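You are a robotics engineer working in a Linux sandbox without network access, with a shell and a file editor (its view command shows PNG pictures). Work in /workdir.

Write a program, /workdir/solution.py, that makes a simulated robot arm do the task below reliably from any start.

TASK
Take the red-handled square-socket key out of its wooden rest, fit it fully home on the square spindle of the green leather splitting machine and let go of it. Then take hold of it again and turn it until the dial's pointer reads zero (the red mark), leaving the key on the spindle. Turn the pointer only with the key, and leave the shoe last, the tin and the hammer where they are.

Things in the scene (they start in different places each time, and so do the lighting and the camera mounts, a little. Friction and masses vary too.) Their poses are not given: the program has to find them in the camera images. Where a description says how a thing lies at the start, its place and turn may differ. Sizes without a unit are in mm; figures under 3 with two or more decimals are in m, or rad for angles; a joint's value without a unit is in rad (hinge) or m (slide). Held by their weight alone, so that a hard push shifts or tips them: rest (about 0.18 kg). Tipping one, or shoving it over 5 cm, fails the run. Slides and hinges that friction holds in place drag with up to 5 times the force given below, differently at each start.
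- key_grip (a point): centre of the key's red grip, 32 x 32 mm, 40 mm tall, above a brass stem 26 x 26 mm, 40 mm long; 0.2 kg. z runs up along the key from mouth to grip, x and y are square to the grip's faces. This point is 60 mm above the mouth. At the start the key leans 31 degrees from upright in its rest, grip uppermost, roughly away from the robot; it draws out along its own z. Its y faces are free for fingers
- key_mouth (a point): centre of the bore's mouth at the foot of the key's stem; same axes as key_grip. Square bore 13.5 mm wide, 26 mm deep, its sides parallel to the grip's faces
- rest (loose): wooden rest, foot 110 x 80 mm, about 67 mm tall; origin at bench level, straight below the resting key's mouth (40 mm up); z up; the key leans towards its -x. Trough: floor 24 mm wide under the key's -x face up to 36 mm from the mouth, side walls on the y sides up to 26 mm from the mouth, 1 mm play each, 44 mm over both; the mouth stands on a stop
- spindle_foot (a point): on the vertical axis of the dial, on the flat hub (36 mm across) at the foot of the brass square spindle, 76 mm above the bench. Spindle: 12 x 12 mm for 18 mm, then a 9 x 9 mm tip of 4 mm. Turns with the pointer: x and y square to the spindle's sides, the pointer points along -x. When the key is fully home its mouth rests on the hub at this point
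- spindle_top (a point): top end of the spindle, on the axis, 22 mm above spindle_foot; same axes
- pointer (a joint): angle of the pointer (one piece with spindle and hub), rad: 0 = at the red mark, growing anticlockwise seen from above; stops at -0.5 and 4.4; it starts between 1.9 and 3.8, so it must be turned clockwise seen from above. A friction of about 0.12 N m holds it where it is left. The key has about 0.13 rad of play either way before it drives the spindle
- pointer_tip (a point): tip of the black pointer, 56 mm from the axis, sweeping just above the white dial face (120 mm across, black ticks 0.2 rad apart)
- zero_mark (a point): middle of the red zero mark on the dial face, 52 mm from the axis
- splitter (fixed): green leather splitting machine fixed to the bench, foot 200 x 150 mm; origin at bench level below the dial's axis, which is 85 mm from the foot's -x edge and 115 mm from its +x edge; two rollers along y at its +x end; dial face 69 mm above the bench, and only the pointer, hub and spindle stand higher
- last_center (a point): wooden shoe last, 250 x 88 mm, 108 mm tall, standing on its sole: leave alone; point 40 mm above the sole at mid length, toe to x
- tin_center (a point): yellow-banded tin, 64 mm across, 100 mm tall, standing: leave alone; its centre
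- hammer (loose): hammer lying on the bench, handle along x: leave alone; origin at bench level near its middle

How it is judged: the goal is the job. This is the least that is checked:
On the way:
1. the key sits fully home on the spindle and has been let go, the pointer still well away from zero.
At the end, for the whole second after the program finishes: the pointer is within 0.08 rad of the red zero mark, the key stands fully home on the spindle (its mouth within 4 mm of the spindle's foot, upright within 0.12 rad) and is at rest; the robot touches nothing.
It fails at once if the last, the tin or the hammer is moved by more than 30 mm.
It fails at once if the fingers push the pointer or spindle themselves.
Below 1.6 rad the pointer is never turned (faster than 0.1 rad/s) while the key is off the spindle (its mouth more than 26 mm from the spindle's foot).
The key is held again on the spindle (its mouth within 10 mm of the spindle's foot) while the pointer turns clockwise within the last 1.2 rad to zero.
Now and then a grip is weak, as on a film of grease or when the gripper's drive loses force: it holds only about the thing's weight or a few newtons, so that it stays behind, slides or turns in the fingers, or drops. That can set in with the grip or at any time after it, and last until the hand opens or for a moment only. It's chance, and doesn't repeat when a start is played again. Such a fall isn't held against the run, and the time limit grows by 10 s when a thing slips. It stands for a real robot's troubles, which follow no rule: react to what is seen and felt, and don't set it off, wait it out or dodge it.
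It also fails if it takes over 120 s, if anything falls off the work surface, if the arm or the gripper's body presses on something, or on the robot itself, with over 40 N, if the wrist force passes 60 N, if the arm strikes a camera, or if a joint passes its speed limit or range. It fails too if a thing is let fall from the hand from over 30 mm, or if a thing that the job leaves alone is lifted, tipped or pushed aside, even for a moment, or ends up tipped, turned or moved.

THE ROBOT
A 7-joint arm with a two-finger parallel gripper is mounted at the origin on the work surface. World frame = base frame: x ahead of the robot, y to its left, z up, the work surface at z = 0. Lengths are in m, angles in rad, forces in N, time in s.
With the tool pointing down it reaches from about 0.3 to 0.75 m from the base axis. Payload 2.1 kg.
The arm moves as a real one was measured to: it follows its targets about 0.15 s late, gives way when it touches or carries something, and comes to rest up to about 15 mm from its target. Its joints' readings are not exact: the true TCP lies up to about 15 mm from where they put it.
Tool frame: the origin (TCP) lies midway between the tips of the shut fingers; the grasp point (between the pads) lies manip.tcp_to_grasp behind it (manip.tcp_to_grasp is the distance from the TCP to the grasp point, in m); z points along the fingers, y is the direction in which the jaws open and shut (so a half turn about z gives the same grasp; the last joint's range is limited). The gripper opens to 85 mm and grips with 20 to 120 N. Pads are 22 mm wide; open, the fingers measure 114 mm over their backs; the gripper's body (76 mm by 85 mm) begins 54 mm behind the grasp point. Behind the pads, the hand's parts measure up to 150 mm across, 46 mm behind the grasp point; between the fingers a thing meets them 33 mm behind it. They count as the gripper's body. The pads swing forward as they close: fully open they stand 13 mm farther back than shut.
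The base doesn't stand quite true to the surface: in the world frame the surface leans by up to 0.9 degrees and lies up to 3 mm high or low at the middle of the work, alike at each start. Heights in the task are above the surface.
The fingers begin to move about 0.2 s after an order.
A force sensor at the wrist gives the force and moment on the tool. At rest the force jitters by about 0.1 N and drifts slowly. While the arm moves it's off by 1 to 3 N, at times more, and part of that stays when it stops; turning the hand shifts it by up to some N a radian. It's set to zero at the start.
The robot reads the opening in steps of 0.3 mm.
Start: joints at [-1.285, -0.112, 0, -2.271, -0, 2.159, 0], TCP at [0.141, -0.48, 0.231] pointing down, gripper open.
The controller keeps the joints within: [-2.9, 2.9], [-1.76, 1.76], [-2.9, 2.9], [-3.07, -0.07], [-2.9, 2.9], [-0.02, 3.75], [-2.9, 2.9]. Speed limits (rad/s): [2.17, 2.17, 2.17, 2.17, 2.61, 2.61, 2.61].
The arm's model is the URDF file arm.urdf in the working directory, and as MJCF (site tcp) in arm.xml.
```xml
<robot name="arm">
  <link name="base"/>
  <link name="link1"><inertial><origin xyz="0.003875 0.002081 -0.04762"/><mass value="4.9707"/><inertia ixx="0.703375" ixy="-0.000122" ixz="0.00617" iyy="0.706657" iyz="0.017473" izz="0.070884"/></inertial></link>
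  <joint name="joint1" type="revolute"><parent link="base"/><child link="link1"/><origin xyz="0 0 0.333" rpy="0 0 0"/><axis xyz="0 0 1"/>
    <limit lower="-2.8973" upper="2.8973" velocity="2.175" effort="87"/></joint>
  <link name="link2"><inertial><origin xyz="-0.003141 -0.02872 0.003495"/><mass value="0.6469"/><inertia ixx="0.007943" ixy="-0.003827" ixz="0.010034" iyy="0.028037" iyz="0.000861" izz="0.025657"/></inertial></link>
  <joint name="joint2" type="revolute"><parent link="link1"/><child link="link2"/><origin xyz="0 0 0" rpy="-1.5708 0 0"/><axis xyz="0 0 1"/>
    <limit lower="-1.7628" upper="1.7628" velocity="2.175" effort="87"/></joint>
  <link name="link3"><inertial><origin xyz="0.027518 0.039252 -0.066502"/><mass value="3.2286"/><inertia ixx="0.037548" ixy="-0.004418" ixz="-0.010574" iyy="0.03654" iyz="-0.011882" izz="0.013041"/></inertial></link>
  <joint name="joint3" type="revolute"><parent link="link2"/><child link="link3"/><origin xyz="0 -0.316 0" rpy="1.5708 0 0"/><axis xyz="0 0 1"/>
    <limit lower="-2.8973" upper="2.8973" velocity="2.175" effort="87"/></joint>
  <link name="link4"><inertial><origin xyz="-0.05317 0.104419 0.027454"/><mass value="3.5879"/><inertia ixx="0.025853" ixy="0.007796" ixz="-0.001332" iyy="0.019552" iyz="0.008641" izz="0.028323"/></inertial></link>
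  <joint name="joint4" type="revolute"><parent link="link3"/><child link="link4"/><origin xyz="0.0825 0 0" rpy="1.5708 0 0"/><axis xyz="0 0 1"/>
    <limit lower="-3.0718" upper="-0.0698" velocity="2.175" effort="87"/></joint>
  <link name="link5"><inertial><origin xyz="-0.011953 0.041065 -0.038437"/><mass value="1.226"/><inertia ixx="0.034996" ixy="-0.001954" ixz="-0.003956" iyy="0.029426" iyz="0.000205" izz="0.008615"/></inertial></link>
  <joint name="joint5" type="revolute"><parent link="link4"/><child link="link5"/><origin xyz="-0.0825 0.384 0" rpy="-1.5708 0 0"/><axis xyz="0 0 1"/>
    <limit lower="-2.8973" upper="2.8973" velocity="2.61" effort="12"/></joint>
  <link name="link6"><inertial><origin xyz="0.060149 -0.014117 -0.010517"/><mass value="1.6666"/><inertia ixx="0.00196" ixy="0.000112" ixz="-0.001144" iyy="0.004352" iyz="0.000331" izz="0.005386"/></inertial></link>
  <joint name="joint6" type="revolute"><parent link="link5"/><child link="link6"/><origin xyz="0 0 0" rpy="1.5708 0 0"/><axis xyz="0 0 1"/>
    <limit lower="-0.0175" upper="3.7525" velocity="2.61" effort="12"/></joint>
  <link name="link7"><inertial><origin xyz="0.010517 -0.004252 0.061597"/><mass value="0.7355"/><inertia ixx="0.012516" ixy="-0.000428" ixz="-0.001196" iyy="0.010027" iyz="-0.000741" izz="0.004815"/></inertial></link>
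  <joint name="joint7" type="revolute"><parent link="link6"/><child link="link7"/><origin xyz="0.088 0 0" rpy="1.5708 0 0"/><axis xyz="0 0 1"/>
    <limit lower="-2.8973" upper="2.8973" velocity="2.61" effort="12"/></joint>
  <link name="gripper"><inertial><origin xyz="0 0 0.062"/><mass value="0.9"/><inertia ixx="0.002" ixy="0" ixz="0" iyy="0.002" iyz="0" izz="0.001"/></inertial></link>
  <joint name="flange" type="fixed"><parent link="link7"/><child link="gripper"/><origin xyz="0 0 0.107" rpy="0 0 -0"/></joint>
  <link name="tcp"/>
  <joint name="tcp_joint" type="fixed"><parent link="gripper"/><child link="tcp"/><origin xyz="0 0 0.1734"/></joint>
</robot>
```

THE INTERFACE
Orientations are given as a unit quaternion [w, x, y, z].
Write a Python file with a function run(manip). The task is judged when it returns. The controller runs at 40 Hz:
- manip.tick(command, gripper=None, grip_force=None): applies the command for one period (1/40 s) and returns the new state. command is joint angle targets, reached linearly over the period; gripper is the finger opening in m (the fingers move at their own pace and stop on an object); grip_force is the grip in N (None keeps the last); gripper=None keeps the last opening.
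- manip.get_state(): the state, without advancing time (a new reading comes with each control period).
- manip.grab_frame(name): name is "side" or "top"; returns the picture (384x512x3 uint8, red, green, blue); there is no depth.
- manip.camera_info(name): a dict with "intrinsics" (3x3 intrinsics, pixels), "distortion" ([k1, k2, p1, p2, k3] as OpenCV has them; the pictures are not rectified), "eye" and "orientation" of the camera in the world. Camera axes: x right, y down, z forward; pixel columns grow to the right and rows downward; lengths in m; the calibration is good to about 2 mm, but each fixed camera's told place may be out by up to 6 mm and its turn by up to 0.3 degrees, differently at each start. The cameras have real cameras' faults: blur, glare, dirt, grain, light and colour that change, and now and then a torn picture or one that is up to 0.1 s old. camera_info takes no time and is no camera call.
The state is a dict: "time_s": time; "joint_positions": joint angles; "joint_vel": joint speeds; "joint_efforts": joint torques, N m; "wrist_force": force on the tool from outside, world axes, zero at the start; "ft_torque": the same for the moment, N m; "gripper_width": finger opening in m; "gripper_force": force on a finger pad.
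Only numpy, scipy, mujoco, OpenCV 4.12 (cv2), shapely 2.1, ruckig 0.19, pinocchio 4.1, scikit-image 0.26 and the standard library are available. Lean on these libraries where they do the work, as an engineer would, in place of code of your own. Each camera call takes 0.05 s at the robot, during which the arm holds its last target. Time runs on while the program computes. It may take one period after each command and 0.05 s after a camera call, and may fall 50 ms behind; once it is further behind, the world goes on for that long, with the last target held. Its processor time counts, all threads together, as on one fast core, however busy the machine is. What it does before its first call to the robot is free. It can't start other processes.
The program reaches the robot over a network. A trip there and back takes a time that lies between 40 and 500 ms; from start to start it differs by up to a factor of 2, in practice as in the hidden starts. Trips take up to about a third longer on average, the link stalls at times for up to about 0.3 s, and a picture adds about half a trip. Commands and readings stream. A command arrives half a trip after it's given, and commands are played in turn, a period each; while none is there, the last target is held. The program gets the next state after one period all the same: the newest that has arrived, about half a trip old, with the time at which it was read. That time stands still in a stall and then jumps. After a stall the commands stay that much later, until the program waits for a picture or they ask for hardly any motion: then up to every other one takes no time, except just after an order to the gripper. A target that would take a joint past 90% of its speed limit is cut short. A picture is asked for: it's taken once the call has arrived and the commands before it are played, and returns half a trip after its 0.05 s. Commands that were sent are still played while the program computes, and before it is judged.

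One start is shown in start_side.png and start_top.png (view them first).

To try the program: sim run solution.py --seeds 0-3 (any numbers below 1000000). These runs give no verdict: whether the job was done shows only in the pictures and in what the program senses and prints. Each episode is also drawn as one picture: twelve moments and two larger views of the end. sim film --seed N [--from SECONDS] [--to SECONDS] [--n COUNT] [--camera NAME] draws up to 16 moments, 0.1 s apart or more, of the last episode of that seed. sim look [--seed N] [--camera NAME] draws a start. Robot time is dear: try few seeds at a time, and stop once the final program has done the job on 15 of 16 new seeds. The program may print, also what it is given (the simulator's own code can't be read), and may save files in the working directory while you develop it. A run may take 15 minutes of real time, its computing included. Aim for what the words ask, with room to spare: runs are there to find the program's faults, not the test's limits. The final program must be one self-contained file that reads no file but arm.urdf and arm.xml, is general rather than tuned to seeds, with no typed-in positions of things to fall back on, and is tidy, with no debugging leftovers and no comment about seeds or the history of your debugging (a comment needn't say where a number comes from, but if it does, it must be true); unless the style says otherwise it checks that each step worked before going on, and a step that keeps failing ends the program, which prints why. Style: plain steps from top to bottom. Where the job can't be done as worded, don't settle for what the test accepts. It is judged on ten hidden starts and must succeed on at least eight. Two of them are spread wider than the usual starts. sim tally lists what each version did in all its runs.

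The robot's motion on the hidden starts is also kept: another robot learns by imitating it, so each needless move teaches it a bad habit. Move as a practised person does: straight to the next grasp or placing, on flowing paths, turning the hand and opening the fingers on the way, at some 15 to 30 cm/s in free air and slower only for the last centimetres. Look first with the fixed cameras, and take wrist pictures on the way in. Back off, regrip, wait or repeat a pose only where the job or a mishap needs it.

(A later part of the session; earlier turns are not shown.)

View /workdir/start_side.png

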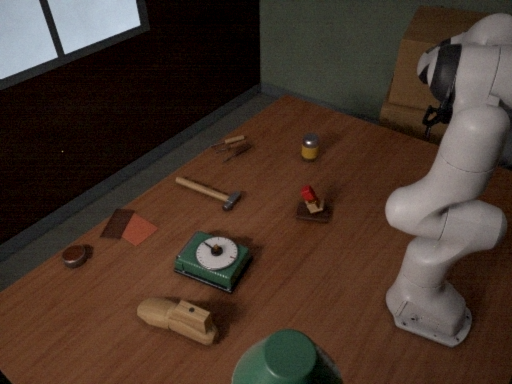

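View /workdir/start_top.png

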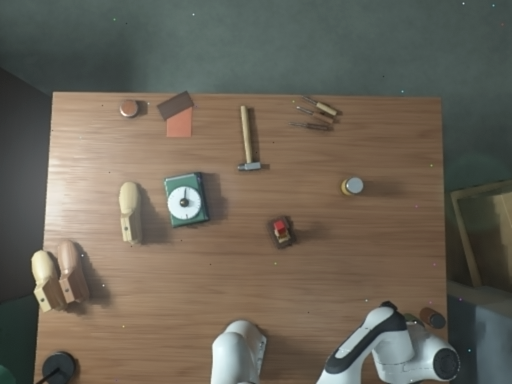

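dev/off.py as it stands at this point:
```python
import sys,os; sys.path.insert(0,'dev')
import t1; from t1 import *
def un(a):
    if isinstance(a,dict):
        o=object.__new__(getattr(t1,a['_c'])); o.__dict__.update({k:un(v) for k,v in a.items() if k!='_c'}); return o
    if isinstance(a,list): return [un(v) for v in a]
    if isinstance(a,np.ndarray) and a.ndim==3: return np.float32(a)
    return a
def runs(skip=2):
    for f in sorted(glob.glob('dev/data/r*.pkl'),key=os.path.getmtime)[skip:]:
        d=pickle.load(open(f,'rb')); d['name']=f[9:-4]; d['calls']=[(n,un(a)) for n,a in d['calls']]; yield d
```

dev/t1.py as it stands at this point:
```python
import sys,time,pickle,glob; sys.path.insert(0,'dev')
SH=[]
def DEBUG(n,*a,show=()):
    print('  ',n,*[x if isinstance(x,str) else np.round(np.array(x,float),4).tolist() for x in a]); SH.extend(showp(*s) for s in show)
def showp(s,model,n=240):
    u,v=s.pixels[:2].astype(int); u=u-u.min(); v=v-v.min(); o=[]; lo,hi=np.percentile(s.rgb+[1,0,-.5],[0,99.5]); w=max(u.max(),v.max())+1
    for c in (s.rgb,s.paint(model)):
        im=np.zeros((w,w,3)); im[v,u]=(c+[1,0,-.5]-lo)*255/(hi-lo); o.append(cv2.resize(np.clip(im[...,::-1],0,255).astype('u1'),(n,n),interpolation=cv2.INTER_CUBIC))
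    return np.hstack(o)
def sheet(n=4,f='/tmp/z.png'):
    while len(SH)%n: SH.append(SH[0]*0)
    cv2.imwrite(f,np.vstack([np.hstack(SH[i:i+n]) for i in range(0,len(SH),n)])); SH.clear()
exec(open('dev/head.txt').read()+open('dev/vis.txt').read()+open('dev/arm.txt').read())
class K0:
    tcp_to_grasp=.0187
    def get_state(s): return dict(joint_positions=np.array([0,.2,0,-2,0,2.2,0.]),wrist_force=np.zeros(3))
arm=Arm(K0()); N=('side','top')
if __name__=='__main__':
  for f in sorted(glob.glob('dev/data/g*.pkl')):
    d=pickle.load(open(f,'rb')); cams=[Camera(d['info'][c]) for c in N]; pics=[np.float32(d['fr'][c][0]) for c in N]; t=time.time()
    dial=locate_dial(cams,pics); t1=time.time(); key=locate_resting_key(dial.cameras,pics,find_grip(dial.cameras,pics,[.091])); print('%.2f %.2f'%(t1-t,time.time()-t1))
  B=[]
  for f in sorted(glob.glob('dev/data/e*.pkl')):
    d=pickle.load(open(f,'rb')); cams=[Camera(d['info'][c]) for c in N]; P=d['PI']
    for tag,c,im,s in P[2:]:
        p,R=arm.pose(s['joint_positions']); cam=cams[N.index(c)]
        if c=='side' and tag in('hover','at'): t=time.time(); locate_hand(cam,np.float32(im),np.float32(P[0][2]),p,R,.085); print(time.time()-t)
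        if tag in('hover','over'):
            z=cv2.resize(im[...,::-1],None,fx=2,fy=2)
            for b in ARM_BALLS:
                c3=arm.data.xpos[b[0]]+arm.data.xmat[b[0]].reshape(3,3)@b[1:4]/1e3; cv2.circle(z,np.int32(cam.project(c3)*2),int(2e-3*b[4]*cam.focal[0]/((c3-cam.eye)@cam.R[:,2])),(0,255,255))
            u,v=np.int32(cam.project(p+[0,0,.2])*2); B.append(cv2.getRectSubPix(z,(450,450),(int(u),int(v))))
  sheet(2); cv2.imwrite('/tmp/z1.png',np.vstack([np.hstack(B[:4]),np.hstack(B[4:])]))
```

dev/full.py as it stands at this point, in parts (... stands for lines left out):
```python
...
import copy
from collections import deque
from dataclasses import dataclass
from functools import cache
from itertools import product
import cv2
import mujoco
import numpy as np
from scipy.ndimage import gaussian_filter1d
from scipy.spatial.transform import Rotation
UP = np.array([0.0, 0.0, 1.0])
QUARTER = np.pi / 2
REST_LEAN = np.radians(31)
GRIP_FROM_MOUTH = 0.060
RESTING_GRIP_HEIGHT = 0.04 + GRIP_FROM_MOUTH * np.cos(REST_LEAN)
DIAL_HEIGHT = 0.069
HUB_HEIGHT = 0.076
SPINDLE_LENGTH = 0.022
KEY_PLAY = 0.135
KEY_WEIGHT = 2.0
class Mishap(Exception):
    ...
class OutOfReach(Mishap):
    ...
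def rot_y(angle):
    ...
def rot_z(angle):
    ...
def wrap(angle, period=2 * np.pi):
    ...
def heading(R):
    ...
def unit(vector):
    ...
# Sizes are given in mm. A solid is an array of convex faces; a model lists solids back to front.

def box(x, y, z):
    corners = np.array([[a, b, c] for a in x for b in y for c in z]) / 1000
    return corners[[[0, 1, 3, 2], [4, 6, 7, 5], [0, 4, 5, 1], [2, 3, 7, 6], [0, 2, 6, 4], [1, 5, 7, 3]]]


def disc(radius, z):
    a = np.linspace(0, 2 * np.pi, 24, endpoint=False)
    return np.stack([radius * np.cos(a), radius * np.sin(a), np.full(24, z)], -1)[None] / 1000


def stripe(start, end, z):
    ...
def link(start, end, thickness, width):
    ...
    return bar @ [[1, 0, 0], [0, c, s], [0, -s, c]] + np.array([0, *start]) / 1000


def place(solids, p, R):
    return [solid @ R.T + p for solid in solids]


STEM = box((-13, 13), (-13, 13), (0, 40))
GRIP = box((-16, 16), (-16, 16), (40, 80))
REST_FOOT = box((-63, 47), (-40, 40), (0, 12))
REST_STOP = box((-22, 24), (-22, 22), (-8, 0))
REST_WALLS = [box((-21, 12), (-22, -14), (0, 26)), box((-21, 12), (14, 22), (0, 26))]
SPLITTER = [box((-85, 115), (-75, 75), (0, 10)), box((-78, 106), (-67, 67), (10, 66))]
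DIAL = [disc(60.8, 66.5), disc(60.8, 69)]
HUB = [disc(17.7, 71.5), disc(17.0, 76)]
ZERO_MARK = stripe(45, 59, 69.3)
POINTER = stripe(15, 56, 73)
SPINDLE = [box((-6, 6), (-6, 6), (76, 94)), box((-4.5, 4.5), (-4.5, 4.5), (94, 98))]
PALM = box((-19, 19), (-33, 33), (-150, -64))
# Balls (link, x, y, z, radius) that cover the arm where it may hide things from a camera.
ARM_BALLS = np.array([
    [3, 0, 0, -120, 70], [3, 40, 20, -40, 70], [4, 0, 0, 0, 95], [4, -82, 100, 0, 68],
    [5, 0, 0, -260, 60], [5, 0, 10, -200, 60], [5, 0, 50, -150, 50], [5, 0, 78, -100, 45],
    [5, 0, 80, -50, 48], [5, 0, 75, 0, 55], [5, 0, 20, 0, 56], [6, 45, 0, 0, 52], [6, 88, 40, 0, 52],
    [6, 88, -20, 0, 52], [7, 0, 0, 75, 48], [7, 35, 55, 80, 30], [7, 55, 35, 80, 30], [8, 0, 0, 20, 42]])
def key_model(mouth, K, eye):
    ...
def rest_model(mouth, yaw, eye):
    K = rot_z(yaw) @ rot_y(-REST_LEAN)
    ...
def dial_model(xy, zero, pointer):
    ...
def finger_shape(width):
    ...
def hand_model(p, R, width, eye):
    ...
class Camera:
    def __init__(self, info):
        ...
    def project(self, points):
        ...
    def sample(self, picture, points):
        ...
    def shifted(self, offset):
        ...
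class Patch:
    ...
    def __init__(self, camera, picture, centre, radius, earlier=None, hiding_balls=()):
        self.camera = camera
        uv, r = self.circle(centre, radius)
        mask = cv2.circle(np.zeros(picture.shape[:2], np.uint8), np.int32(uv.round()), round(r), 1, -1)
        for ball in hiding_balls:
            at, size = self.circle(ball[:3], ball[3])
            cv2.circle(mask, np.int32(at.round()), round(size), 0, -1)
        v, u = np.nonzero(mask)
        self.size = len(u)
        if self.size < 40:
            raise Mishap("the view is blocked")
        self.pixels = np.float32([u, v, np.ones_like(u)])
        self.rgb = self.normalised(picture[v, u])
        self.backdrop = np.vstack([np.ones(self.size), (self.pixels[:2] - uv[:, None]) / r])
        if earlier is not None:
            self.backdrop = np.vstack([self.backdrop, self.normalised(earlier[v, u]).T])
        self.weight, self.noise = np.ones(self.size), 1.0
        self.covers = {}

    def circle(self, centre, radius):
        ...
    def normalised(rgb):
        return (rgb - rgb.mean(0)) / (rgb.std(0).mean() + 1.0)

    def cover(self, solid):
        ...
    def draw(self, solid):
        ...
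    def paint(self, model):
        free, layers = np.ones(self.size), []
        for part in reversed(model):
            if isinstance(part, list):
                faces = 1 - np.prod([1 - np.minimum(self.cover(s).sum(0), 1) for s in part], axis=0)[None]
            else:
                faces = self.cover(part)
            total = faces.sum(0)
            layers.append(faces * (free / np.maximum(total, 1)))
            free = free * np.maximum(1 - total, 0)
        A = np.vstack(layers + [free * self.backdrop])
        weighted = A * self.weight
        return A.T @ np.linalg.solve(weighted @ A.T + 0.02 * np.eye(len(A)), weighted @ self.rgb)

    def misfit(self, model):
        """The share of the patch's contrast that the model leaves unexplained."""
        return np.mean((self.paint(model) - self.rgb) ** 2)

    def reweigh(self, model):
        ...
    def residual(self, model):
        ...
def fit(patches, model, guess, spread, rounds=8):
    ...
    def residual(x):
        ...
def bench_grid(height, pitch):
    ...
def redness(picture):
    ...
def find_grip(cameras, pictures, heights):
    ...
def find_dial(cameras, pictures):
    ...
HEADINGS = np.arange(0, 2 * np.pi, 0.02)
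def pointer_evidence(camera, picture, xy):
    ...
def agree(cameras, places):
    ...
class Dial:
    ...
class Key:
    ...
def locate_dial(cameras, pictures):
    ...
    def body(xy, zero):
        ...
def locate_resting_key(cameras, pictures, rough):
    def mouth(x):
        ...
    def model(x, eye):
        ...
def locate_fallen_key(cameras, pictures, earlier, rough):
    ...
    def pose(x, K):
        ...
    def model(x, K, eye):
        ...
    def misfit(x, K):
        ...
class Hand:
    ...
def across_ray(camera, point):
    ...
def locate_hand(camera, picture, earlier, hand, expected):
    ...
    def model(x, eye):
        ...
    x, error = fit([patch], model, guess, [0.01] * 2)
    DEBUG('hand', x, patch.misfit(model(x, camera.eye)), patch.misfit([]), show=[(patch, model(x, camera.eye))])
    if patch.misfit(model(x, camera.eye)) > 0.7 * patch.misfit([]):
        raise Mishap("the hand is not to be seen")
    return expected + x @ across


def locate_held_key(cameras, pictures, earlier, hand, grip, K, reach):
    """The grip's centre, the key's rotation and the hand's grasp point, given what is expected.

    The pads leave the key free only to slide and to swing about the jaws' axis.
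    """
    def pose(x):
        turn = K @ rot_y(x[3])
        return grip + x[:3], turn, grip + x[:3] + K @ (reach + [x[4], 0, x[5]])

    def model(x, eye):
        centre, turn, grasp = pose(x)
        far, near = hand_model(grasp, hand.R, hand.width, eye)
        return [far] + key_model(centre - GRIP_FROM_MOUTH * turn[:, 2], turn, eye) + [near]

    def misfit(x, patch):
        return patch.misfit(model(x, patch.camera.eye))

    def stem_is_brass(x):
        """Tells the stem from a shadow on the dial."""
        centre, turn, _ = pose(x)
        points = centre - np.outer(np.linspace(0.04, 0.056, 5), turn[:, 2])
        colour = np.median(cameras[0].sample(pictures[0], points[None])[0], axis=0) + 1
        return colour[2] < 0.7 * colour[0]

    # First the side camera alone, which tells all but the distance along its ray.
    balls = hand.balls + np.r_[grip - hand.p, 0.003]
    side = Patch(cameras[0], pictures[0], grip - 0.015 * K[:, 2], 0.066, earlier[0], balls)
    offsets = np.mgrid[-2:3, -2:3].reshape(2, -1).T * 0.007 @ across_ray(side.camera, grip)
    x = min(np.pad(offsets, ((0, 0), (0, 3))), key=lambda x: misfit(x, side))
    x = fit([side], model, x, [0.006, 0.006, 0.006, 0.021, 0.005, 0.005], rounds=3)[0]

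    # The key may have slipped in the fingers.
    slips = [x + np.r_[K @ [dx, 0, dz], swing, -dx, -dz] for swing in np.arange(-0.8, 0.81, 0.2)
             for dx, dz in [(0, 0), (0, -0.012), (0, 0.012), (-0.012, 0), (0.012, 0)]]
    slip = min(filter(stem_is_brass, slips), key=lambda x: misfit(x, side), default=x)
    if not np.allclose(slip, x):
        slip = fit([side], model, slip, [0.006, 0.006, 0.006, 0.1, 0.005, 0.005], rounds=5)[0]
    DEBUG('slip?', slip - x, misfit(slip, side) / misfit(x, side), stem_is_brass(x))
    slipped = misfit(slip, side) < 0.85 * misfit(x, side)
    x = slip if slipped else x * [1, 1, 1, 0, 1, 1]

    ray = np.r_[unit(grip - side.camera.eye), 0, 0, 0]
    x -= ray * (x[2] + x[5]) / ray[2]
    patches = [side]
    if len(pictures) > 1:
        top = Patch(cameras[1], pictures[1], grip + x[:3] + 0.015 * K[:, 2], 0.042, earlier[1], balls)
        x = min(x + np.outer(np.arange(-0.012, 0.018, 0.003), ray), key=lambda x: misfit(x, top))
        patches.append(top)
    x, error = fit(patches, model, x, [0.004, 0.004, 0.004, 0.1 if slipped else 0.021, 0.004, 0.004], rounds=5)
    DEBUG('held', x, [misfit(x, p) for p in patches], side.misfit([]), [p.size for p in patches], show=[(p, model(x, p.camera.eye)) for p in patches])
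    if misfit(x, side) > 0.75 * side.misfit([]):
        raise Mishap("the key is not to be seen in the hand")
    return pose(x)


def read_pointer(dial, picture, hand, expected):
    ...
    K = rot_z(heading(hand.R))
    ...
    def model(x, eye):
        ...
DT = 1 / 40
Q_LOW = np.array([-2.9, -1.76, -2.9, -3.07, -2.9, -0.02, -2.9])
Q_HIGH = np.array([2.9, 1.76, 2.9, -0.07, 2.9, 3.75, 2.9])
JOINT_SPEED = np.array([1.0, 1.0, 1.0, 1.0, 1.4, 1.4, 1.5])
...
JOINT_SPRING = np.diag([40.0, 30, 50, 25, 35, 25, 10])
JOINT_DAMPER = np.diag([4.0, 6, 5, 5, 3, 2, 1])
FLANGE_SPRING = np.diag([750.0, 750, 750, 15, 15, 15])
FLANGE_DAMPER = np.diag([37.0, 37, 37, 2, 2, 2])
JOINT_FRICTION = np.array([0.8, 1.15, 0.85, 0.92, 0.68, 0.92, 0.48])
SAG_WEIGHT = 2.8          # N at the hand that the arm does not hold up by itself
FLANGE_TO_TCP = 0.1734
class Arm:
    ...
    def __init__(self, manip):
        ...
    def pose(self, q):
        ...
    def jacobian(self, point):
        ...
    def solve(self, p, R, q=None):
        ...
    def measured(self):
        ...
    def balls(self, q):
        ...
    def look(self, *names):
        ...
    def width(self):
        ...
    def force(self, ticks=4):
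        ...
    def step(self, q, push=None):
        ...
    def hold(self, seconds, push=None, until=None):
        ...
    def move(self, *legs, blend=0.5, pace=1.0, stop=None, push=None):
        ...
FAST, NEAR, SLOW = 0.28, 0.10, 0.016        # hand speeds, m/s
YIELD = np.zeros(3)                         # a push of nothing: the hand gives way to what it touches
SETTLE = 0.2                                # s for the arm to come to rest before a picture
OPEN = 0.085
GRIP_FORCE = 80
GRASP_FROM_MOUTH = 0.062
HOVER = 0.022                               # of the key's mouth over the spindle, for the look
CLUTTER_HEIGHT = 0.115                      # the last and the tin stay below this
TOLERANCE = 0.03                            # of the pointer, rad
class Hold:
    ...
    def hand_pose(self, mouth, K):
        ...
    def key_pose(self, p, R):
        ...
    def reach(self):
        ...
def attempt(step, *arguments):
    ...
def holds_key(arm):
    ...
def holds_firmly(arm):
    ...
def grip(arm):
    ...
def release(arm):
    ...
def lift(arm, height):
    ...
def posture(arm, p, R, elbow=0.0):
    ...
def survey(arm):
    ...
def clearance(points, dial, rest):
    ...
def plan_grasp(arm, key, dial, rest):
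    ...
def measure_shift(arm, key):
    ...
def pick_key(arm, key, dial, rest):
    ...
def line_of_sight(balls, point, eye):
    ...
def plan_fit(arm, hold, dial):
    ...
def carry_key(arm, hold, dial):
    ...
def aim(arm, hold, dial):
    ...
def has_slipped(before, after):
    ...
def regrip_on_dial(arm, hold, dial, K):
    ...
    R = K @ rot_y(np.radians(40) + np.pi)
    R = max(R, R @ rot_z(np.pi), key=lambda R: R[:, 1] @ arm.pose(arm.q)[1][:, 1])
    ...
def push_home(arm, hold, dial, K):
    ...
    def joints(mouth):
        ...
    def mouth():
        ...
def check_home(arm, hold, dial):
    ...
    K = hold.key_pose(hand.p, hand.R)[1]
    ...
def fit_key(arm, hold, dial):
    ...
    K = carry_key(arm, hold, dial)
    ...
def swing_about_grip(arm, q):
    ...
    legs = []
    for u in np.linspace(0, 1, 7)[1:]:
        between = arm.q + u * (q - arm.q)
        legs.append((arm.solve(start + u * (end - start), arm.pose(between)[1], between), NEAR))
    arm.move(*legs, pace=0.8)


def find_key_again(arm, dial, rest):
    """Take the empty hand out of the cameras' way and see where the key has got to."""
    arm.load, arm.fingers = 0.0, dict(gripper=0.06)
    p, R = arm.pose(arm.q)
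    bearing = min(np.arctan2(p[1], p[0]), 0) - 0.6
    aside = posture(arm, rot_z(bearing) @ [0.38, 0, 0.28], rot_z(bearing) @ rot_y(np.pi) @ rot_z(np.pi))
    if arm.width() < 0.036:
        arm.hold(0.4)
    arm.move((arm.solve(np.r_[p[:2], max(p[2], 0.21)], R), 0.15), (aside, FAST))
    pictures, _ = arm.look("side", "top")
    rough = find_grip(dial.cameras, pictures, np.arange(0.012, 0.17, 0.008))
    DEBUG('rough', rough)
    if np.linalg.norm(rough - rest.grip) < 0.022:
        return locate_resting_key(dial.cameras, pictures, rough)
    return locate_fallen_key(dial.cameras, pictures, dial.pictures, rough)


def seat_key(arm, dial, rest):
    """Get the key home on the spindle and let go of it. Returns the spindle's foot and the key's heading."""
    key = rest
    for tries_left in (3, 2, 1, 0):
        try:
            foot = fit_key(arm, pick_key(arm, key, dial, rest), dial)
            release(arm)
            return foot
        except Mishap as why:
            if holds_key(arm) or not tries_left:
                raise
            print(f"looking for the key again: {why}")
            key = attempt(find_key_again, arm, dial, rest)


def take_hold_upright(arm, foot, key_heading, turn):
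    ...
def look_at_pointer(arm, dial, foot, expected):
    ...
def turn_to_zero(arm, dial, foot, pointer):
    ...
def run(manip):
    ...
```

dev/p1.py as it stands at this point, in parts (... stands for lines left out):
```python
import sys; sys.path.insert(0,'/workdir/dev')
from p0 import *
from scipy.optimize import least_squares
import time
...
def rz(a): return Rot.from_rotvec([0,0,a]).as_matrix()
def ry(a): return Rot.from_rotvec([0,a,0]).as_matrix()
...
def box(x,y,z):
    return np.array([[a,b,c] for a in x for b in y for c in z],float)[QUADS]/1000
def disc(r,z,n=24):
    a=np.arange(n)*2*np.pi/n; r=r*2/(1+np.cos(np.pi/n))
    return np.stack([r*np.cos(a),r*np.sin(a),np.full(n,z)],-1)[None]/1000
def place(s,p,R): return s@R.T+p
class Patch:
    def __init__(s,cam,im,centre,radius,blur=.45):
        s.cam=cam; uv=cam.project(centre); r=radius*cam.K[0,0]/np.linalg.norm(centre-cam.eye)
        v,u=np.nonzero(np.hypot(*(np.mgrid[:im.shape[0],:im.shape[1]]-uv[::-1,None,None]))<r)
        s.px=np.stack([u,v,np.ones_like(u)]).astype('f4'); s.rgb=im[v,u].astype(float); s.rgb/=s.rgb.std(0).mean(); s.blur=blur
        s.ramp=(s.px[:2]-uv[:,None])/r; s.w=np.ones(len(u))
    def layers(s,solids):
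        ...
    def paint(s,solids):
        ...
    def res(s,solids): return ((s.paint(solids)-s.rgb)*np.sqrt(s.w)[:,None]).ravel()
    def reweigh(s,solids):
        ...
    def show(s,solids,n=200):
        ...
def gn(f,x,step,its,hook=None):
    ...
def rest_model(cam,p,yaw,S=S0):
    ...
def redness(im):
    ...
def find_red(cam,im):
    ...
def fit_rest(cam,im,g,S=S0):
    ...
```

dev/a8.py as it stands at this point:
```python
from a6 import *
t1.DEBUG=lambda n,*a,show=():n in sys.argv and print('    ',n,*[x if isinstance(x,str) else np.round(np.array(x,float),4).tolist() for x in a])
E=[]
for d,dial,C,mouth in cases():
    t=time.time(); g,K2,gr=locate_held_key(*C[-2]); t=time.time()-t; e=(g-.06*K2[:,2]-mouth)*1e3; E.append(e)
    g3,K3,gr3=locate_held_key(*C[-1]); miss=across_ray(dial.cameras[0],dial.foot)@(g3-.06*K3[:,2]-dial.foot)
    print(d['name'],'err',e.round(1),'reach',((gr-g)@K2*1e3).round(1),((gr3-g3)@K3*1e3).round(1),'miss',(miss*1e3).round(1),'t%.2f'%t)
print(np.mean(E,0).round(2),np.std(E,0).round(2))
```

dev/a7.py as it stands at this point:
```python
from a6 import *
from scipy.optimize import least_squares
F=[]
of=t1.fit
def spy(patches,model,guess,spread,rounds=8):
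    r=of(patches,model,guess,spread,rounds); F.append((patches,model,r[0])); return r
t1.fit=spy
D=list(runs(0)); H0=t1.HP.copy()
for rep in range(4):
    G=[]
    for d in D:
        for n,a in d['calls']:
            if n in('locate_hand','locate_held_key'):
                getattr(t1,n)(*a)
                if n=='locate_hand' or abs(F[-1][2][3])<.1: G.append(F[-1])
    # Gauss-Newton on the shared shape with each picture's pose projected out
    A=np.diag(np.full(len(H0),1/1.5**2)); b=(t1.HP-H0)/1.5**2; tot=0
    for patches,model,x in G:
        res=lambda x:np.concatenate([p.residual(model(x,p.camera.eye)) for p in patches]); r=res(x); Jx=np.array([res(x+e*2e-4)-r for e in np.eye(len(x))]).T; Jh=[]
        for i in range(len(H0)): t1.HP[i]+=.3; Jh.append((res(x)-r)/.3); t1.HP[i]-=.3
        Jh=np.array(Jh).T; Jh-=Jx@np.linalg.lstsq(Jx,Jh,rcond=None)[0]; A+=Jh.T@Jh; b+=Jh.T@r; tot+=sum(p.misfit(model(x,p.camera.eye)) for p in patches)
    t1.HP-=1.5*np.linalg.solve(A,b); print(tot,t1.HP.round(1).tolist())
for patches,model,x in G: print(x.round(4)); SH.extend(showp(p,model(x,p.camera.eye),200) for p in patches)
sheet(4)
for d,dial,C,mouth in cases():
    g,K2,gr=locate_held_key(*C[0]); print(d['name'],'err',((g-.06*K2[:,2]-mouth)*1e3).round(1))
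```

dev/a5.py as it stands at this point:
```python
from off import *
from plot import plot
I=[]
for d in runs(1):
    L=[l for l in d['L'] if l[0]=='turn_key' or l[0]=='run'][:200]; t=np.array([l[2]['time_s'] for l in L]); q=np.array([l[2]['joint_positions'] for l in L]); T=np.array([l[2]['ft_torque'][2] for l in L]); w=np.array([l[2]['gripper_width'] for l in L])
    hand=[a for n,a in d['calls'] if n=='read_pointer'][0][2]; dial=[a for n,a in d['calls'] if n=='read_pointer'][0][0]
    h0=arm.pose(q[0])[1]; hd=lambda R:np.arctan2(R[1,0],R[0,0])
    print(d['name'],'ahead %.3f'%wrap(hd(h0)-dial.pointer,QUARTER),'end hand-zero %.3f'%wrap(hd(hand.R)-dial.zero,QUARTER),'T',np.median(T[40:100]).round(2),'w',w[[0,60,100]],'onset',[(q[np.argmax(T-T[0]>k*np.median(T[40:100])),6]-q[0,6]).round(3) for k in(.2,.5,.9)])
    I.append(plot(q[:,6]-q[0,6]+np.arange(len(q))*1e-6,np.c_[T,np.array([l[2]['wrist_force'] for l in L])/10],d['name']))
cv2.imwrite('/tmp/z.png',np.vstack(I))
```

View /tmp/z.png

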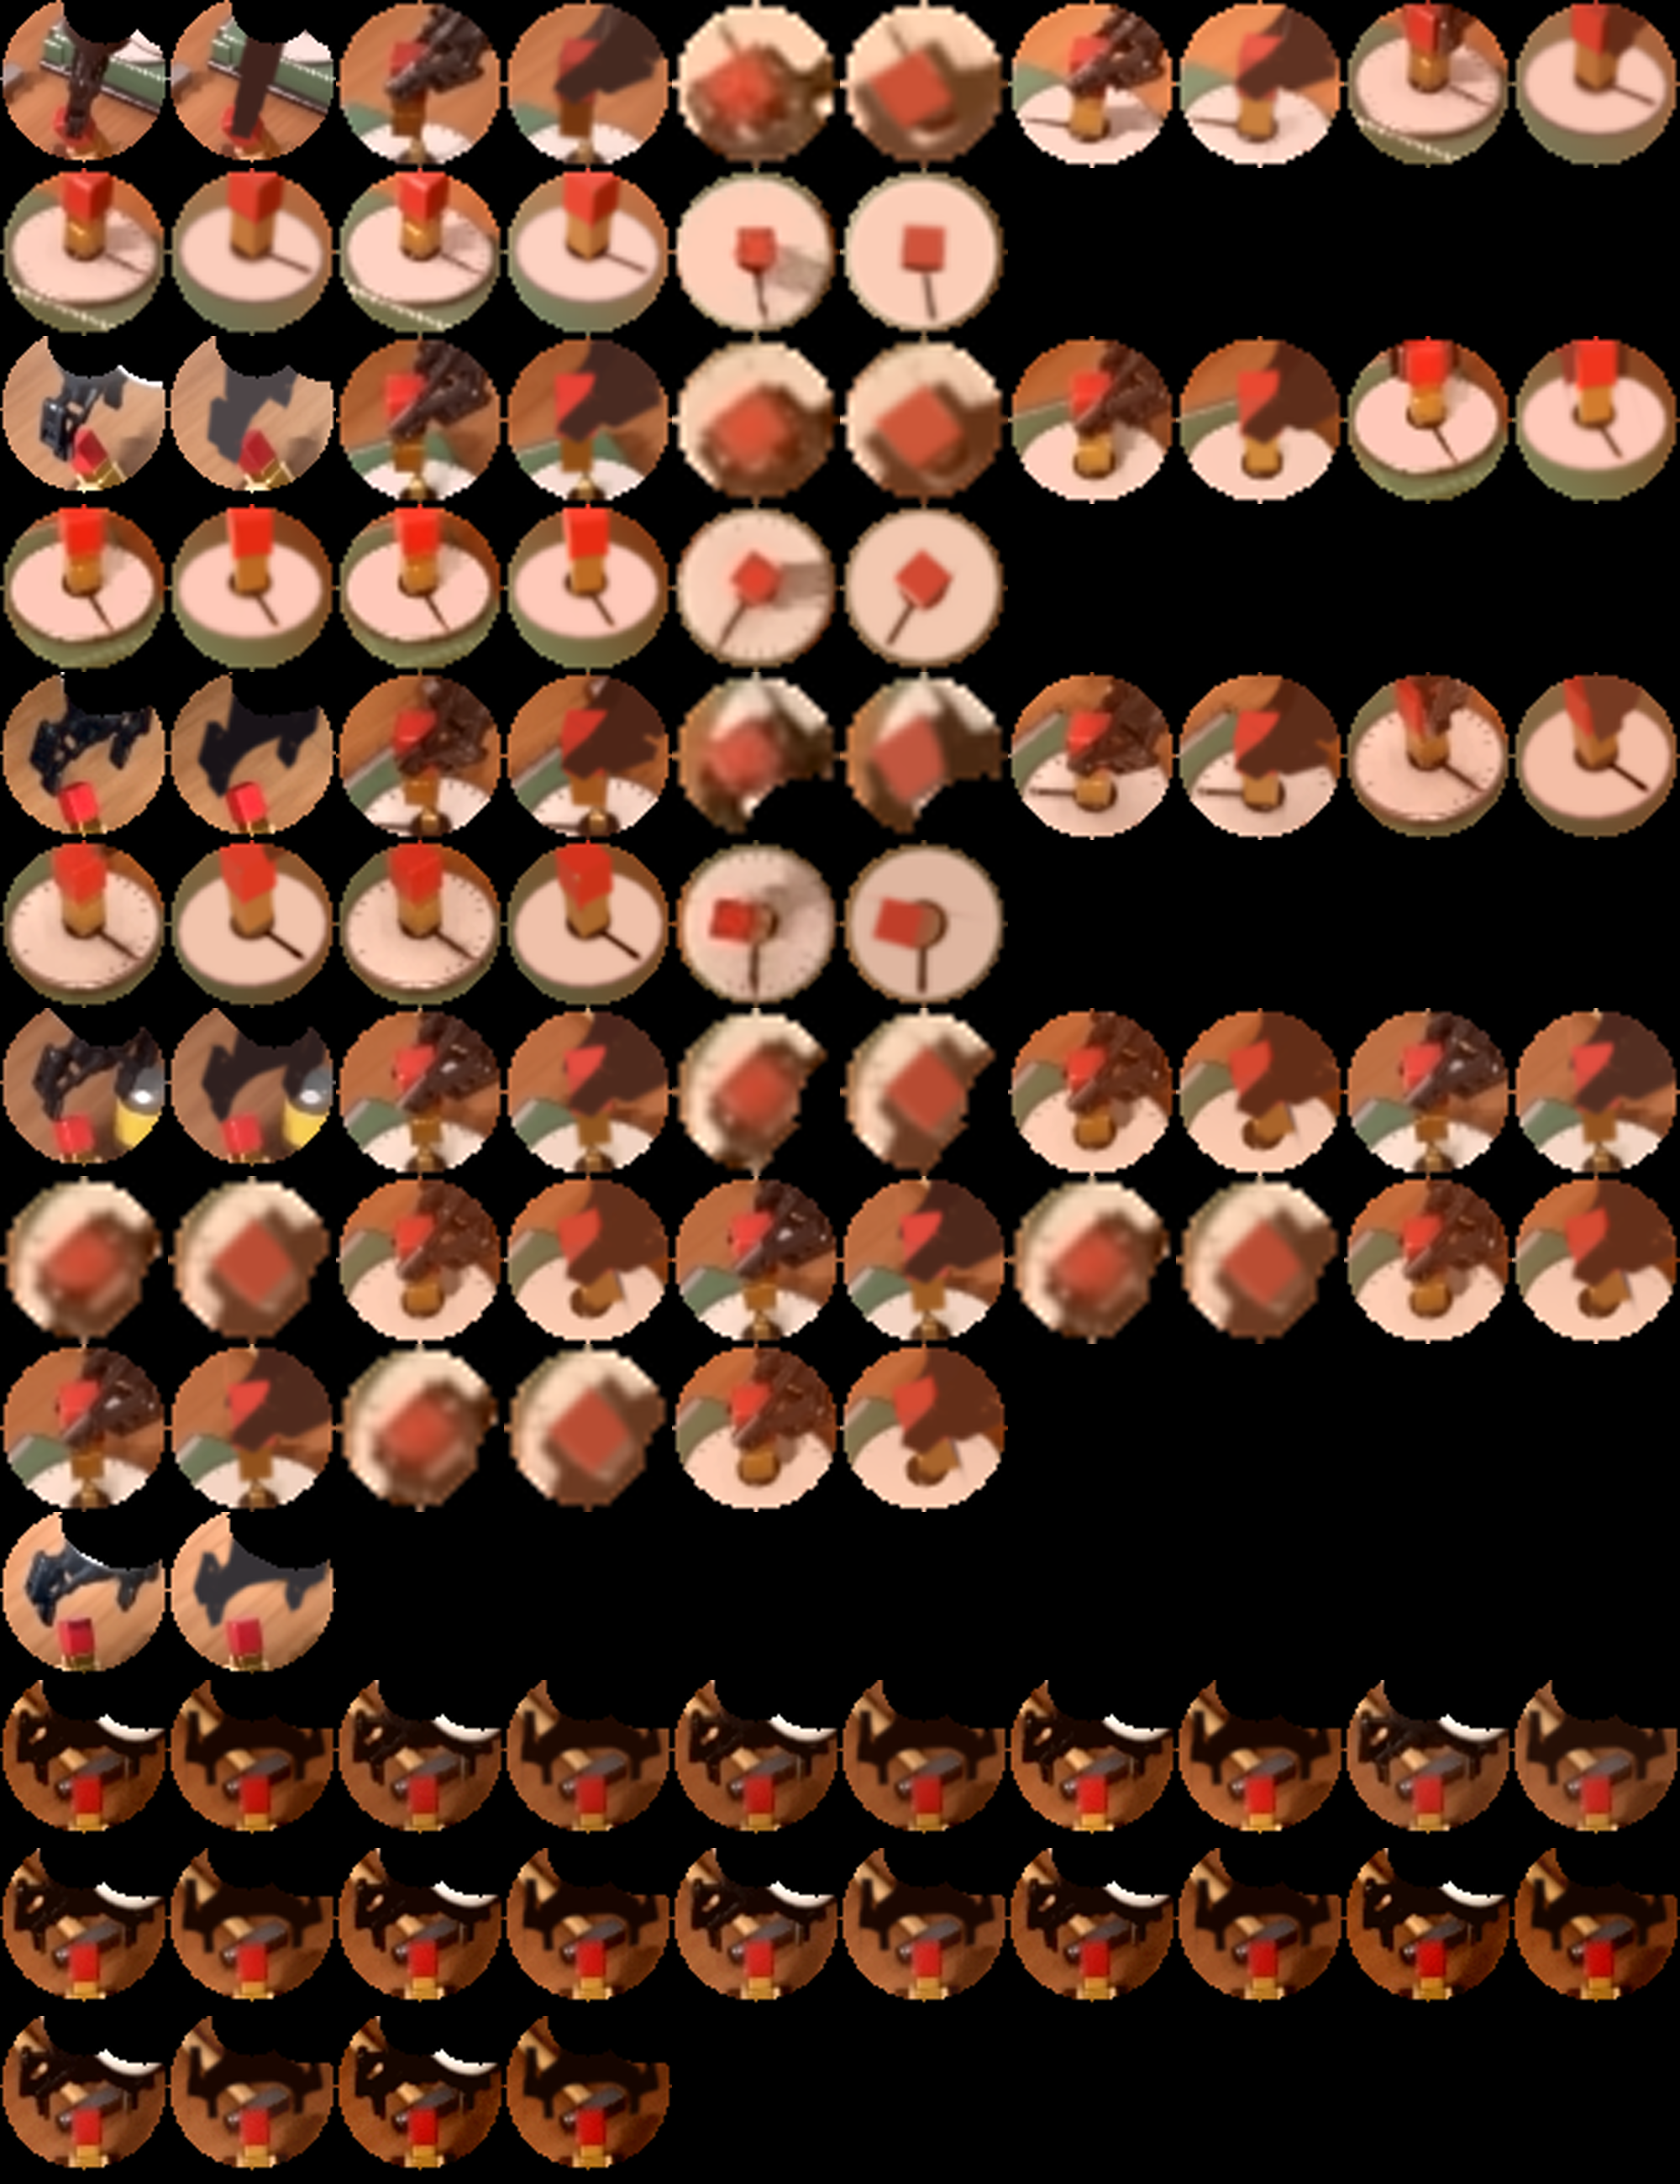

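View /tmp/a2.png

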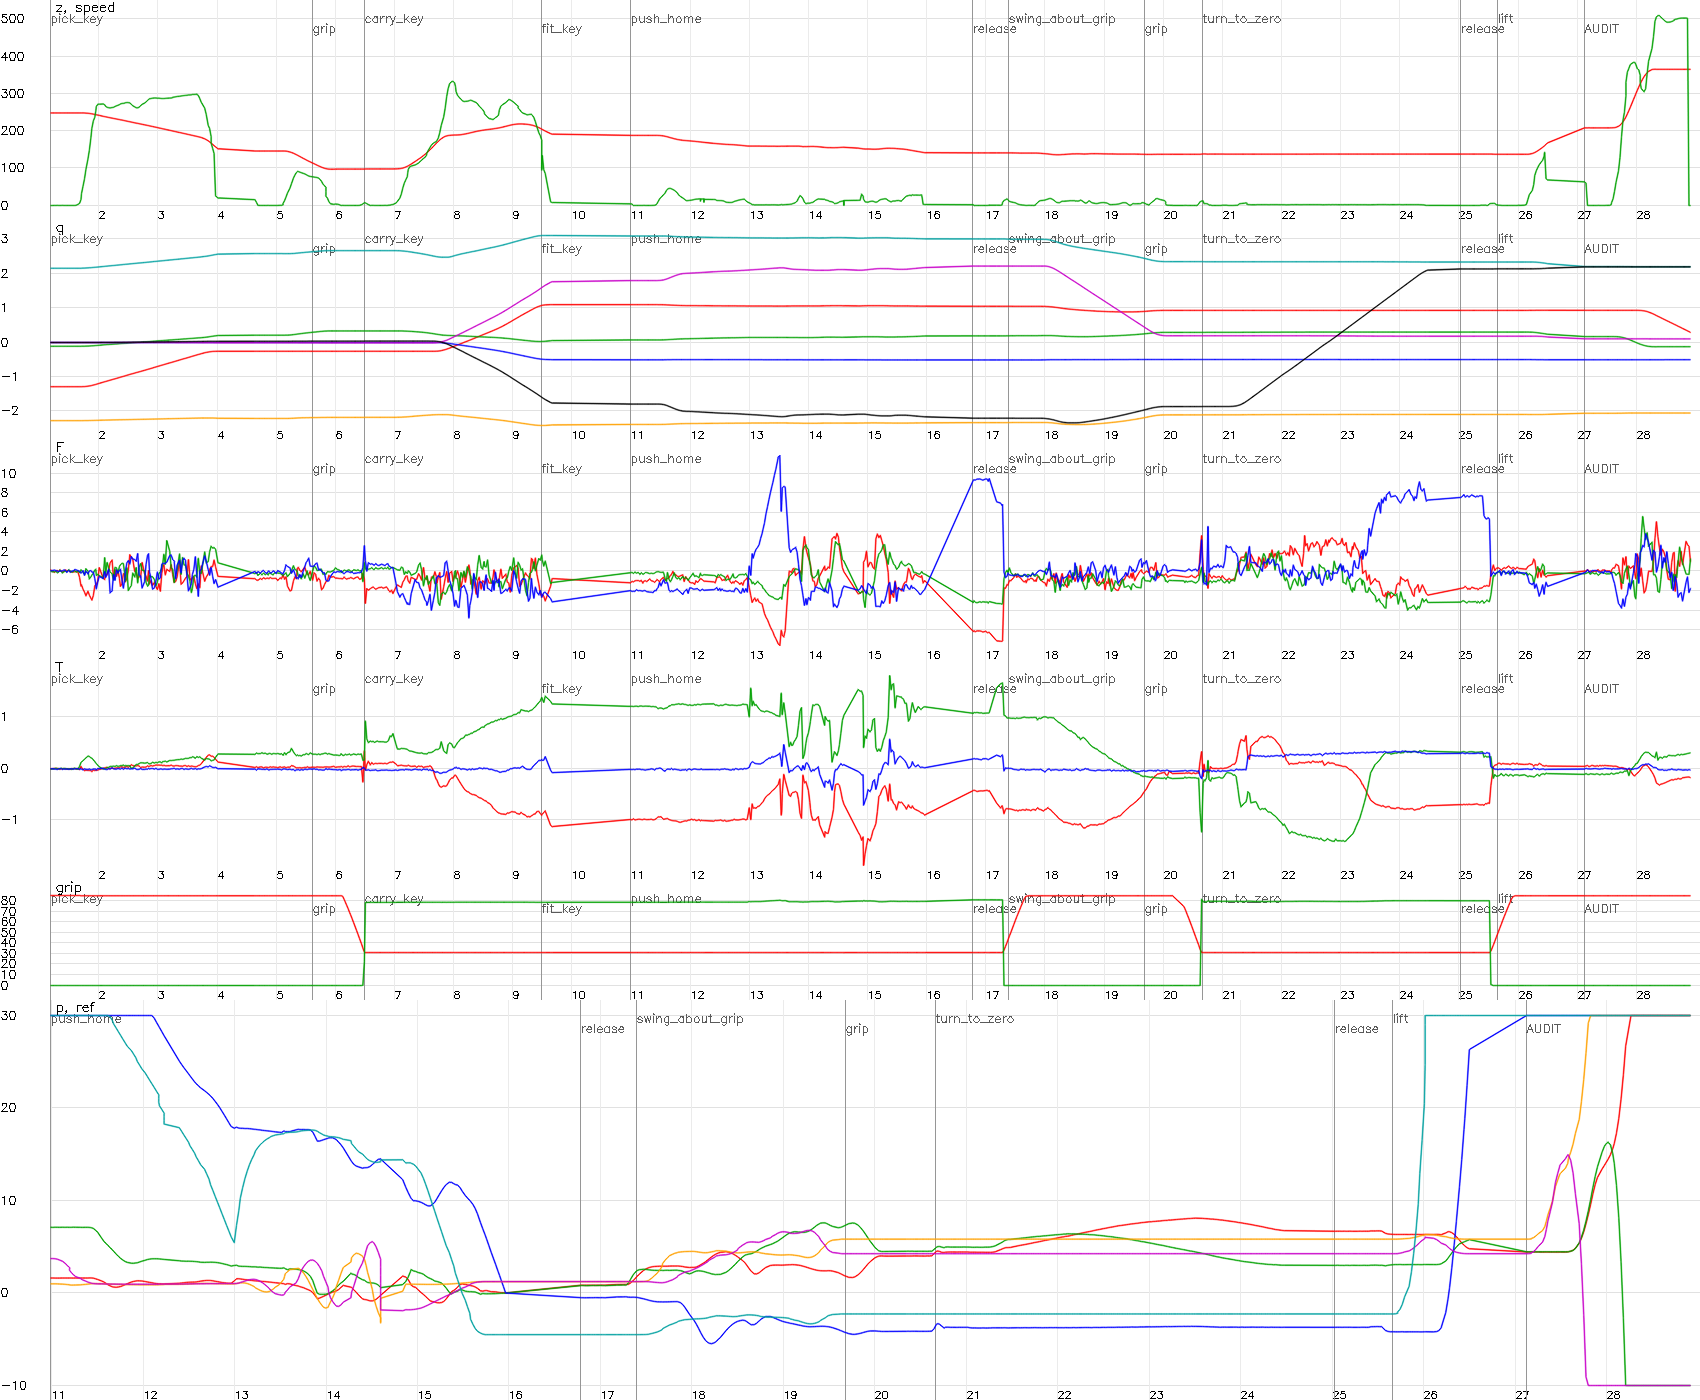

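```bash
cd /workdir; python - <<'E'
s=open('dev/vis.txt').read()
s=s.replace('''def disc(radius''','''def bevelled(half, bevel, z):
    """A square prism with its upright edges cut off."""
    a, b = half, half - bevel
    ring = np.array([(a, -b), (a, b), (b, a), (-b, a), (-a, b), (-a, -b), (-b, -a), (b, -a)])
    corners = np.array([[*xy, height] for height in z for xy in ring]) / 1000
    top = np.array([[7, 0, 1, 2], [7, 2, 3, 6], [6, 3, 4, 5]])
    sides = [[i, (i + 1) % 8, (i + 1) % 8 + 8, i + 8] for i in range(8)]
    return corners[np.vstack([sides, top + 8, top[:, ::-1]])]


def disc(radius''')
s=s.replace("STEM = box((-13, 13), (-13, 13), (0, 40))\nGRIP = box((-16, 16), (-16, 16), (40, 80))","STEM = bevelled(13, 3, (0, 40))\nGRIP = bevelled(16, 3, (40, 80))")
s=s.replace("[5, 0, 80, -50, 48], [5, 0, 75, 0, 55]","[5, 0, 84, -50, 50], [5, 0, 85, 0, 60]")
s=s.replace("""        self.rgb = self.normalised(picture[v, u])
""","""        self.rgb, self.black = self.normalised(picture[v, u])
""").replace("self.normalised(earlier[v, u]).T","self.normalised(earlier[v, u])[0].T").replace("""        return (rgb - rgb.mean(0)) / (rgb.std(0).mean() + 1.0)""","""        \"\"\"Colours with zero mean and unit contrast, and black on that scale.\"\"\"
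        contrast = rgb.std(0).mean() + 1.0
        return (rgb - rgb.mean(0)) / contrast, -rgb.mean(0) / contrast""")
s=s.replace("""        return A.T @ np.linalg.solve(weighted @ A.T + 0.02 * np.eye(len(A)), weighted @ self.rgb)
""","""        painted = A.T @ np.linalg.solve(weighted @ A.T + 0.02 * np.eye(len(A)), weighted @ self.rgb)
        lit = painted - self.black
        shade = ((painted - self.rgb) * lit).sum(1) / ((lit ** 2).sum(1) + 1e-6)
        return painted - SHADE[0] * np.clip(shade, 0, SHADE[1] * free ** SHADE[2])[:, None] * lit
""").replace("class Patch:","SHADE = [.7, .55, 2]\n\n\nclass Patch:")
s=s.replace("return np.mean((self.paint(model) - self.rgb) ** 2)","return np.mean(np.log1p(((self.paint(model) - self.rgb) ** 2).mean(1) / 0.3)) * 0.3")
s=s.replace("""        self.size = len(u)
        if self.size < 40:
            raise Mishap("the view is blocked")
""","""        self.size = len(u)
        if self.size < 200:
            raise Mishap("the view is blocked")
""")
s=s.replace("hand, grip, K, reach):","hand, grip, K, reach, rise=(0, -1)):")
s=s.replace("""        return grip + x[:3], turn, grip + x[:3] + K @ (reach + [x[4], 0, x[5]])""","""        centre = grip + x[:3] + (x[4:] @ rise) * UP
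        return centre, turn, centre + K @ (reach + [x[4], 0, x[5]])""")
s=s.replace("np.r_[K @ [dx, 0, dz], swing, -dx, -dz]","np.r_[K @ [dx, 0, dz] + np.dot([dx, dz], rise) * UP, swing, -dx, -dz]")
s=s.replace("x -= ray * (x[2] + x[5]) / ray[2]","x -= ray * x[2] / ray[2]")
s=s.replace("""    if len(pictures) > 1:
        top = Patch(cameras[1], pictures[1], grip + x[:3] + 0.015 * K[:, 2], 0.042, earlier[1], balls)
        x = min(x + np.outer(np.arange(-0.012, 0.018, 0.003), ray), key=lambda x: misfit(x, top))
        patches.append(top)
    x, error = fit(patches, model, x, [0.004, 0.004, 0.004,""","""    if len(pictures) > 1:
        patches.append(Patch(cameras[1], pictures[1], grip + x[:3] + 0.015 * K[:, 2], 0.042, earlier[1], balls))
    x, error = fit(patches, model, x, [0.004, 0.004, ZS[0],""").replace("SHADE = [","ZS = [.0005]\nSHADE = [")
open('dev/vis.txt','w').write(s)
E
cat > dev/a9.py <<'E'
from off import *
from multiprocessing import Pool
LOG=[]
t1.DEBUG=lambda n,*a,show=():LOG.append((n,a))
CASES=[]
for d in runs(1):
    C=[a for n,a in d['calls'] if n=='locate_held_key']; Hn=[a for n,a in d['calls'] if n=='locate_hand']; D=[a for n,a in d['calls'] if n=='locate_dial']
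    if len(C)<2 or any(l[0]=='find_key_again' for l in d['L']) or np.linalg.norm(C[1][4]-C[0][4])<.02: continue
    dial=locate_dial(*D[-1]); cams,pics,earlier,hand,grip,K,reach=C[0][:7]; h2=C[1][3]
    mT=hand.R.T@K@(-reach-[0,0,.06]); mouth=dial.foot+(hand.p+hand.R@mT)-(h2.p+h2.R@mT)
    CASES.append((d['name'],dial,C,mouth,[a for n,a in d['calls'] if n=='read_pointer'],Hn))
def one(a):
    i,(shade,bs,bg,top)=a; t1.SHADE[:]=shade; t1.STEM=bevelled(13,bs,(0,40)); t1.GRIP=bevelled(16,bg,(40,80)); name,dial,C,mouth,R,Hn=CASES[i]; LOG.clear()
    c=list(C[0][:7]); c[1]=c[1][:1+top]
    try: g,K2,gr=locate_held_key(*c,(.515,-.143))
    except Mishap: c[1]=c[1][:1]; g,K2,gr=locate_held_key(*c,(.515,-.143))
    g3,K3,gr3=locate_held_key(*C[1][:7]); miss=across_ray(dial.cameras[0],dial.foot)@(g3-.06*K3[:,2]-dial.foot)
    h=read_pointer(*R[0])[1] if R else np.nan
    return np.r_[(g-.06*K2[:,2]-mouth)*1e3,miss*1e3,[a[1] for n,a in LOG if n=='slip?'][-2:],h*1e3,((gr-g)@K2*1e3)[[0,2]],((gr3-g3)@K3*1e3)[[0,2]],[a[1][0]/a[2] for n,a in LOG if n=='held']]
if __name__=='__main__':
  np.set_printoptions(suppress=True,precision=2,linewidth=200)
  with Pool(4) as P:
    for par in eval(sys.argv[1]):
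        o=np.array(P.map(one,[(i,par) for i in range(len(CASES))])); print(par,'\n mean',np.nanmean(o,0),'\n std ',np.nanstd(o,0),'minratio',o[:,5:7].min(0))
    print(o)
E
OMP_NUM_THREADS=1 python dev/a9.py "[([0,.55,2],.01,.01,0),([0,.55,2],3,3,0),([.7,.55,2],.01,.01,0),([.7,.55,2],5,3,0),([.7,.55,2],3,3,1),([.9,.6,2],3,3,0),([.7,.55,2],3,3,0)]"
```

```text
([0, 0.55, 2], 0.01, 0.01, 0) 
 mean [ 1.42 -1.97 -0.85 -0.35  0.94  1.    0.99  3.85  5.22  3.55  6.08  3.52  0.22  0.3 ] 
 std  [1.74 2.15 1.03 0.67 0.5  0.   0.02 1.73 2.4  2.35 2.37 2.2  0.07 0.1 ] minratio [1.   0.94]
([0, 0.55, 2], 3, 3, 0) 
 mean [ 1.23 -1.72 -0.56 -0.05  0.93  1.    0.99  2.76  5.75  3.54  6.53  3.21  0.22  0.3 ] 
 std  [1.6  2.07 0.95 0.62 0.58 0.   0.02 1.06 2.61 2.31 2.85 2.98 0.07 0.11] minratio [1.   0.92]
([0.7, 0.55, 2], 0.01, 0.01, 0) 
 mean [ 1.44 -2.   -0.82 -0.41  0.83  1.    1.    3.82  5.36  3.73  6.47  3.82  0.31  0.34] 
 std  [1.7  2.15 1.04 0.67 0.52 0.   0.   1.68 2.32 2.24 2.31 2.53 0.1  0.12] minratio [1. 1.]
([0.7, 0.55, 2], 5, 3, 0) 
 mean [ 1.16 -1.79 -0.63 -0.    0.75  1.    1.    2.54  5.73  3.8   6.47  3.45  0.31  0.33] 
 std  [1.68 2.08 0.98 0.71 0.66 0.   0.   0.92 2.63 2.3  2.76 3.03 0.1  0.13] minratio [1. 1.]
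([0.7, 0.55, 2], 3, 3, 1) 
 mean [ 1.13 -1.36 -0.39 -0.2   0.79  1.    1.    2.75  6.14  3.77  6.44  3.5   0.31  0.33] 
 std  [0.95 1.14 0.52 0.59 0.65 0.   0.   1.01 2.61 2.27 2.8  2.95 0.1  0.13] minratio [1. 1.]
([0.9, 0.6, 2], 3, 3, 0) 
 mean [ 1.27 -1.82 -0.54 -0.67  0.59  1.    1.02  2.79  5.88  3.68  6.44  3.39  0.35  0.38] 
 std  [1.57 2.15 1.01 1.23 0.93 0.   0.04 0.99 2.6  2.24 3.43 3.22 0.13 0.13] minratio [1. 1.]
([0.7, 0.55, 2], 3, 3, 0) 
 mean [ 1.25 -1.79 -0.53 -0.2   0.79  1.    1.    2.75  5.87  3.65  6.44  3.5   0.31  0.33] 
 std  [1.56 2.08 1.   0.59 0.65 0.   0.   1.01 2.64 2.26 2.8  2.95 0.1  0.13] minratio [1. 1.]
[[ 2.37 -2.76 -1.07 -0.44  0.3   1.    1.    4.16  8.34  3.51  9.55  6.04  0.1   0.15]
 [ 1.48 -0.57 -0.36 -0.74  1.78  1.    1.    2.68 11.71  5.57 11.79  0.21  0.25  0.31]
 [ 3.58 -4.08 -1.16  0.63  1.54  1.    1.    1.07  4.16  2.98  5.11  2.45  0.42  0.45]
 [ 0.   -0.29  0.43 -0.89  0.27  1.    1.    3.87  5.32  3.66  5.85  4.84  0.37  0.54]
 [ 1.93 -4.01 -0.71  0.39  0.27  1.    1.    1.77  5.78 -0.87  6.81  3.48  0.44  0.43]
 [ 2.49 -3.69 -2.23 -0.72  0.41  1.    1.    2.44  1.81  7.12  2.31  9.29  0.32  0.4 ]
 [ 1.59 -3.18 -1.37 -0.81  1.21  1.    1.    2.36  5.95  1.15  6.95 -1.3   0.31  0.28]
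 [-0.68  0.84  0.69  0.49  1.38  1.    1.    3.67  5.52  4.91  6.72  4.14  0.2   0.16]
 [-1.53  1.63  0.97  0.25 -0.07  1.    1.     nan  4.2   4.79  2.88  2.35  0.35  0.23]]
```

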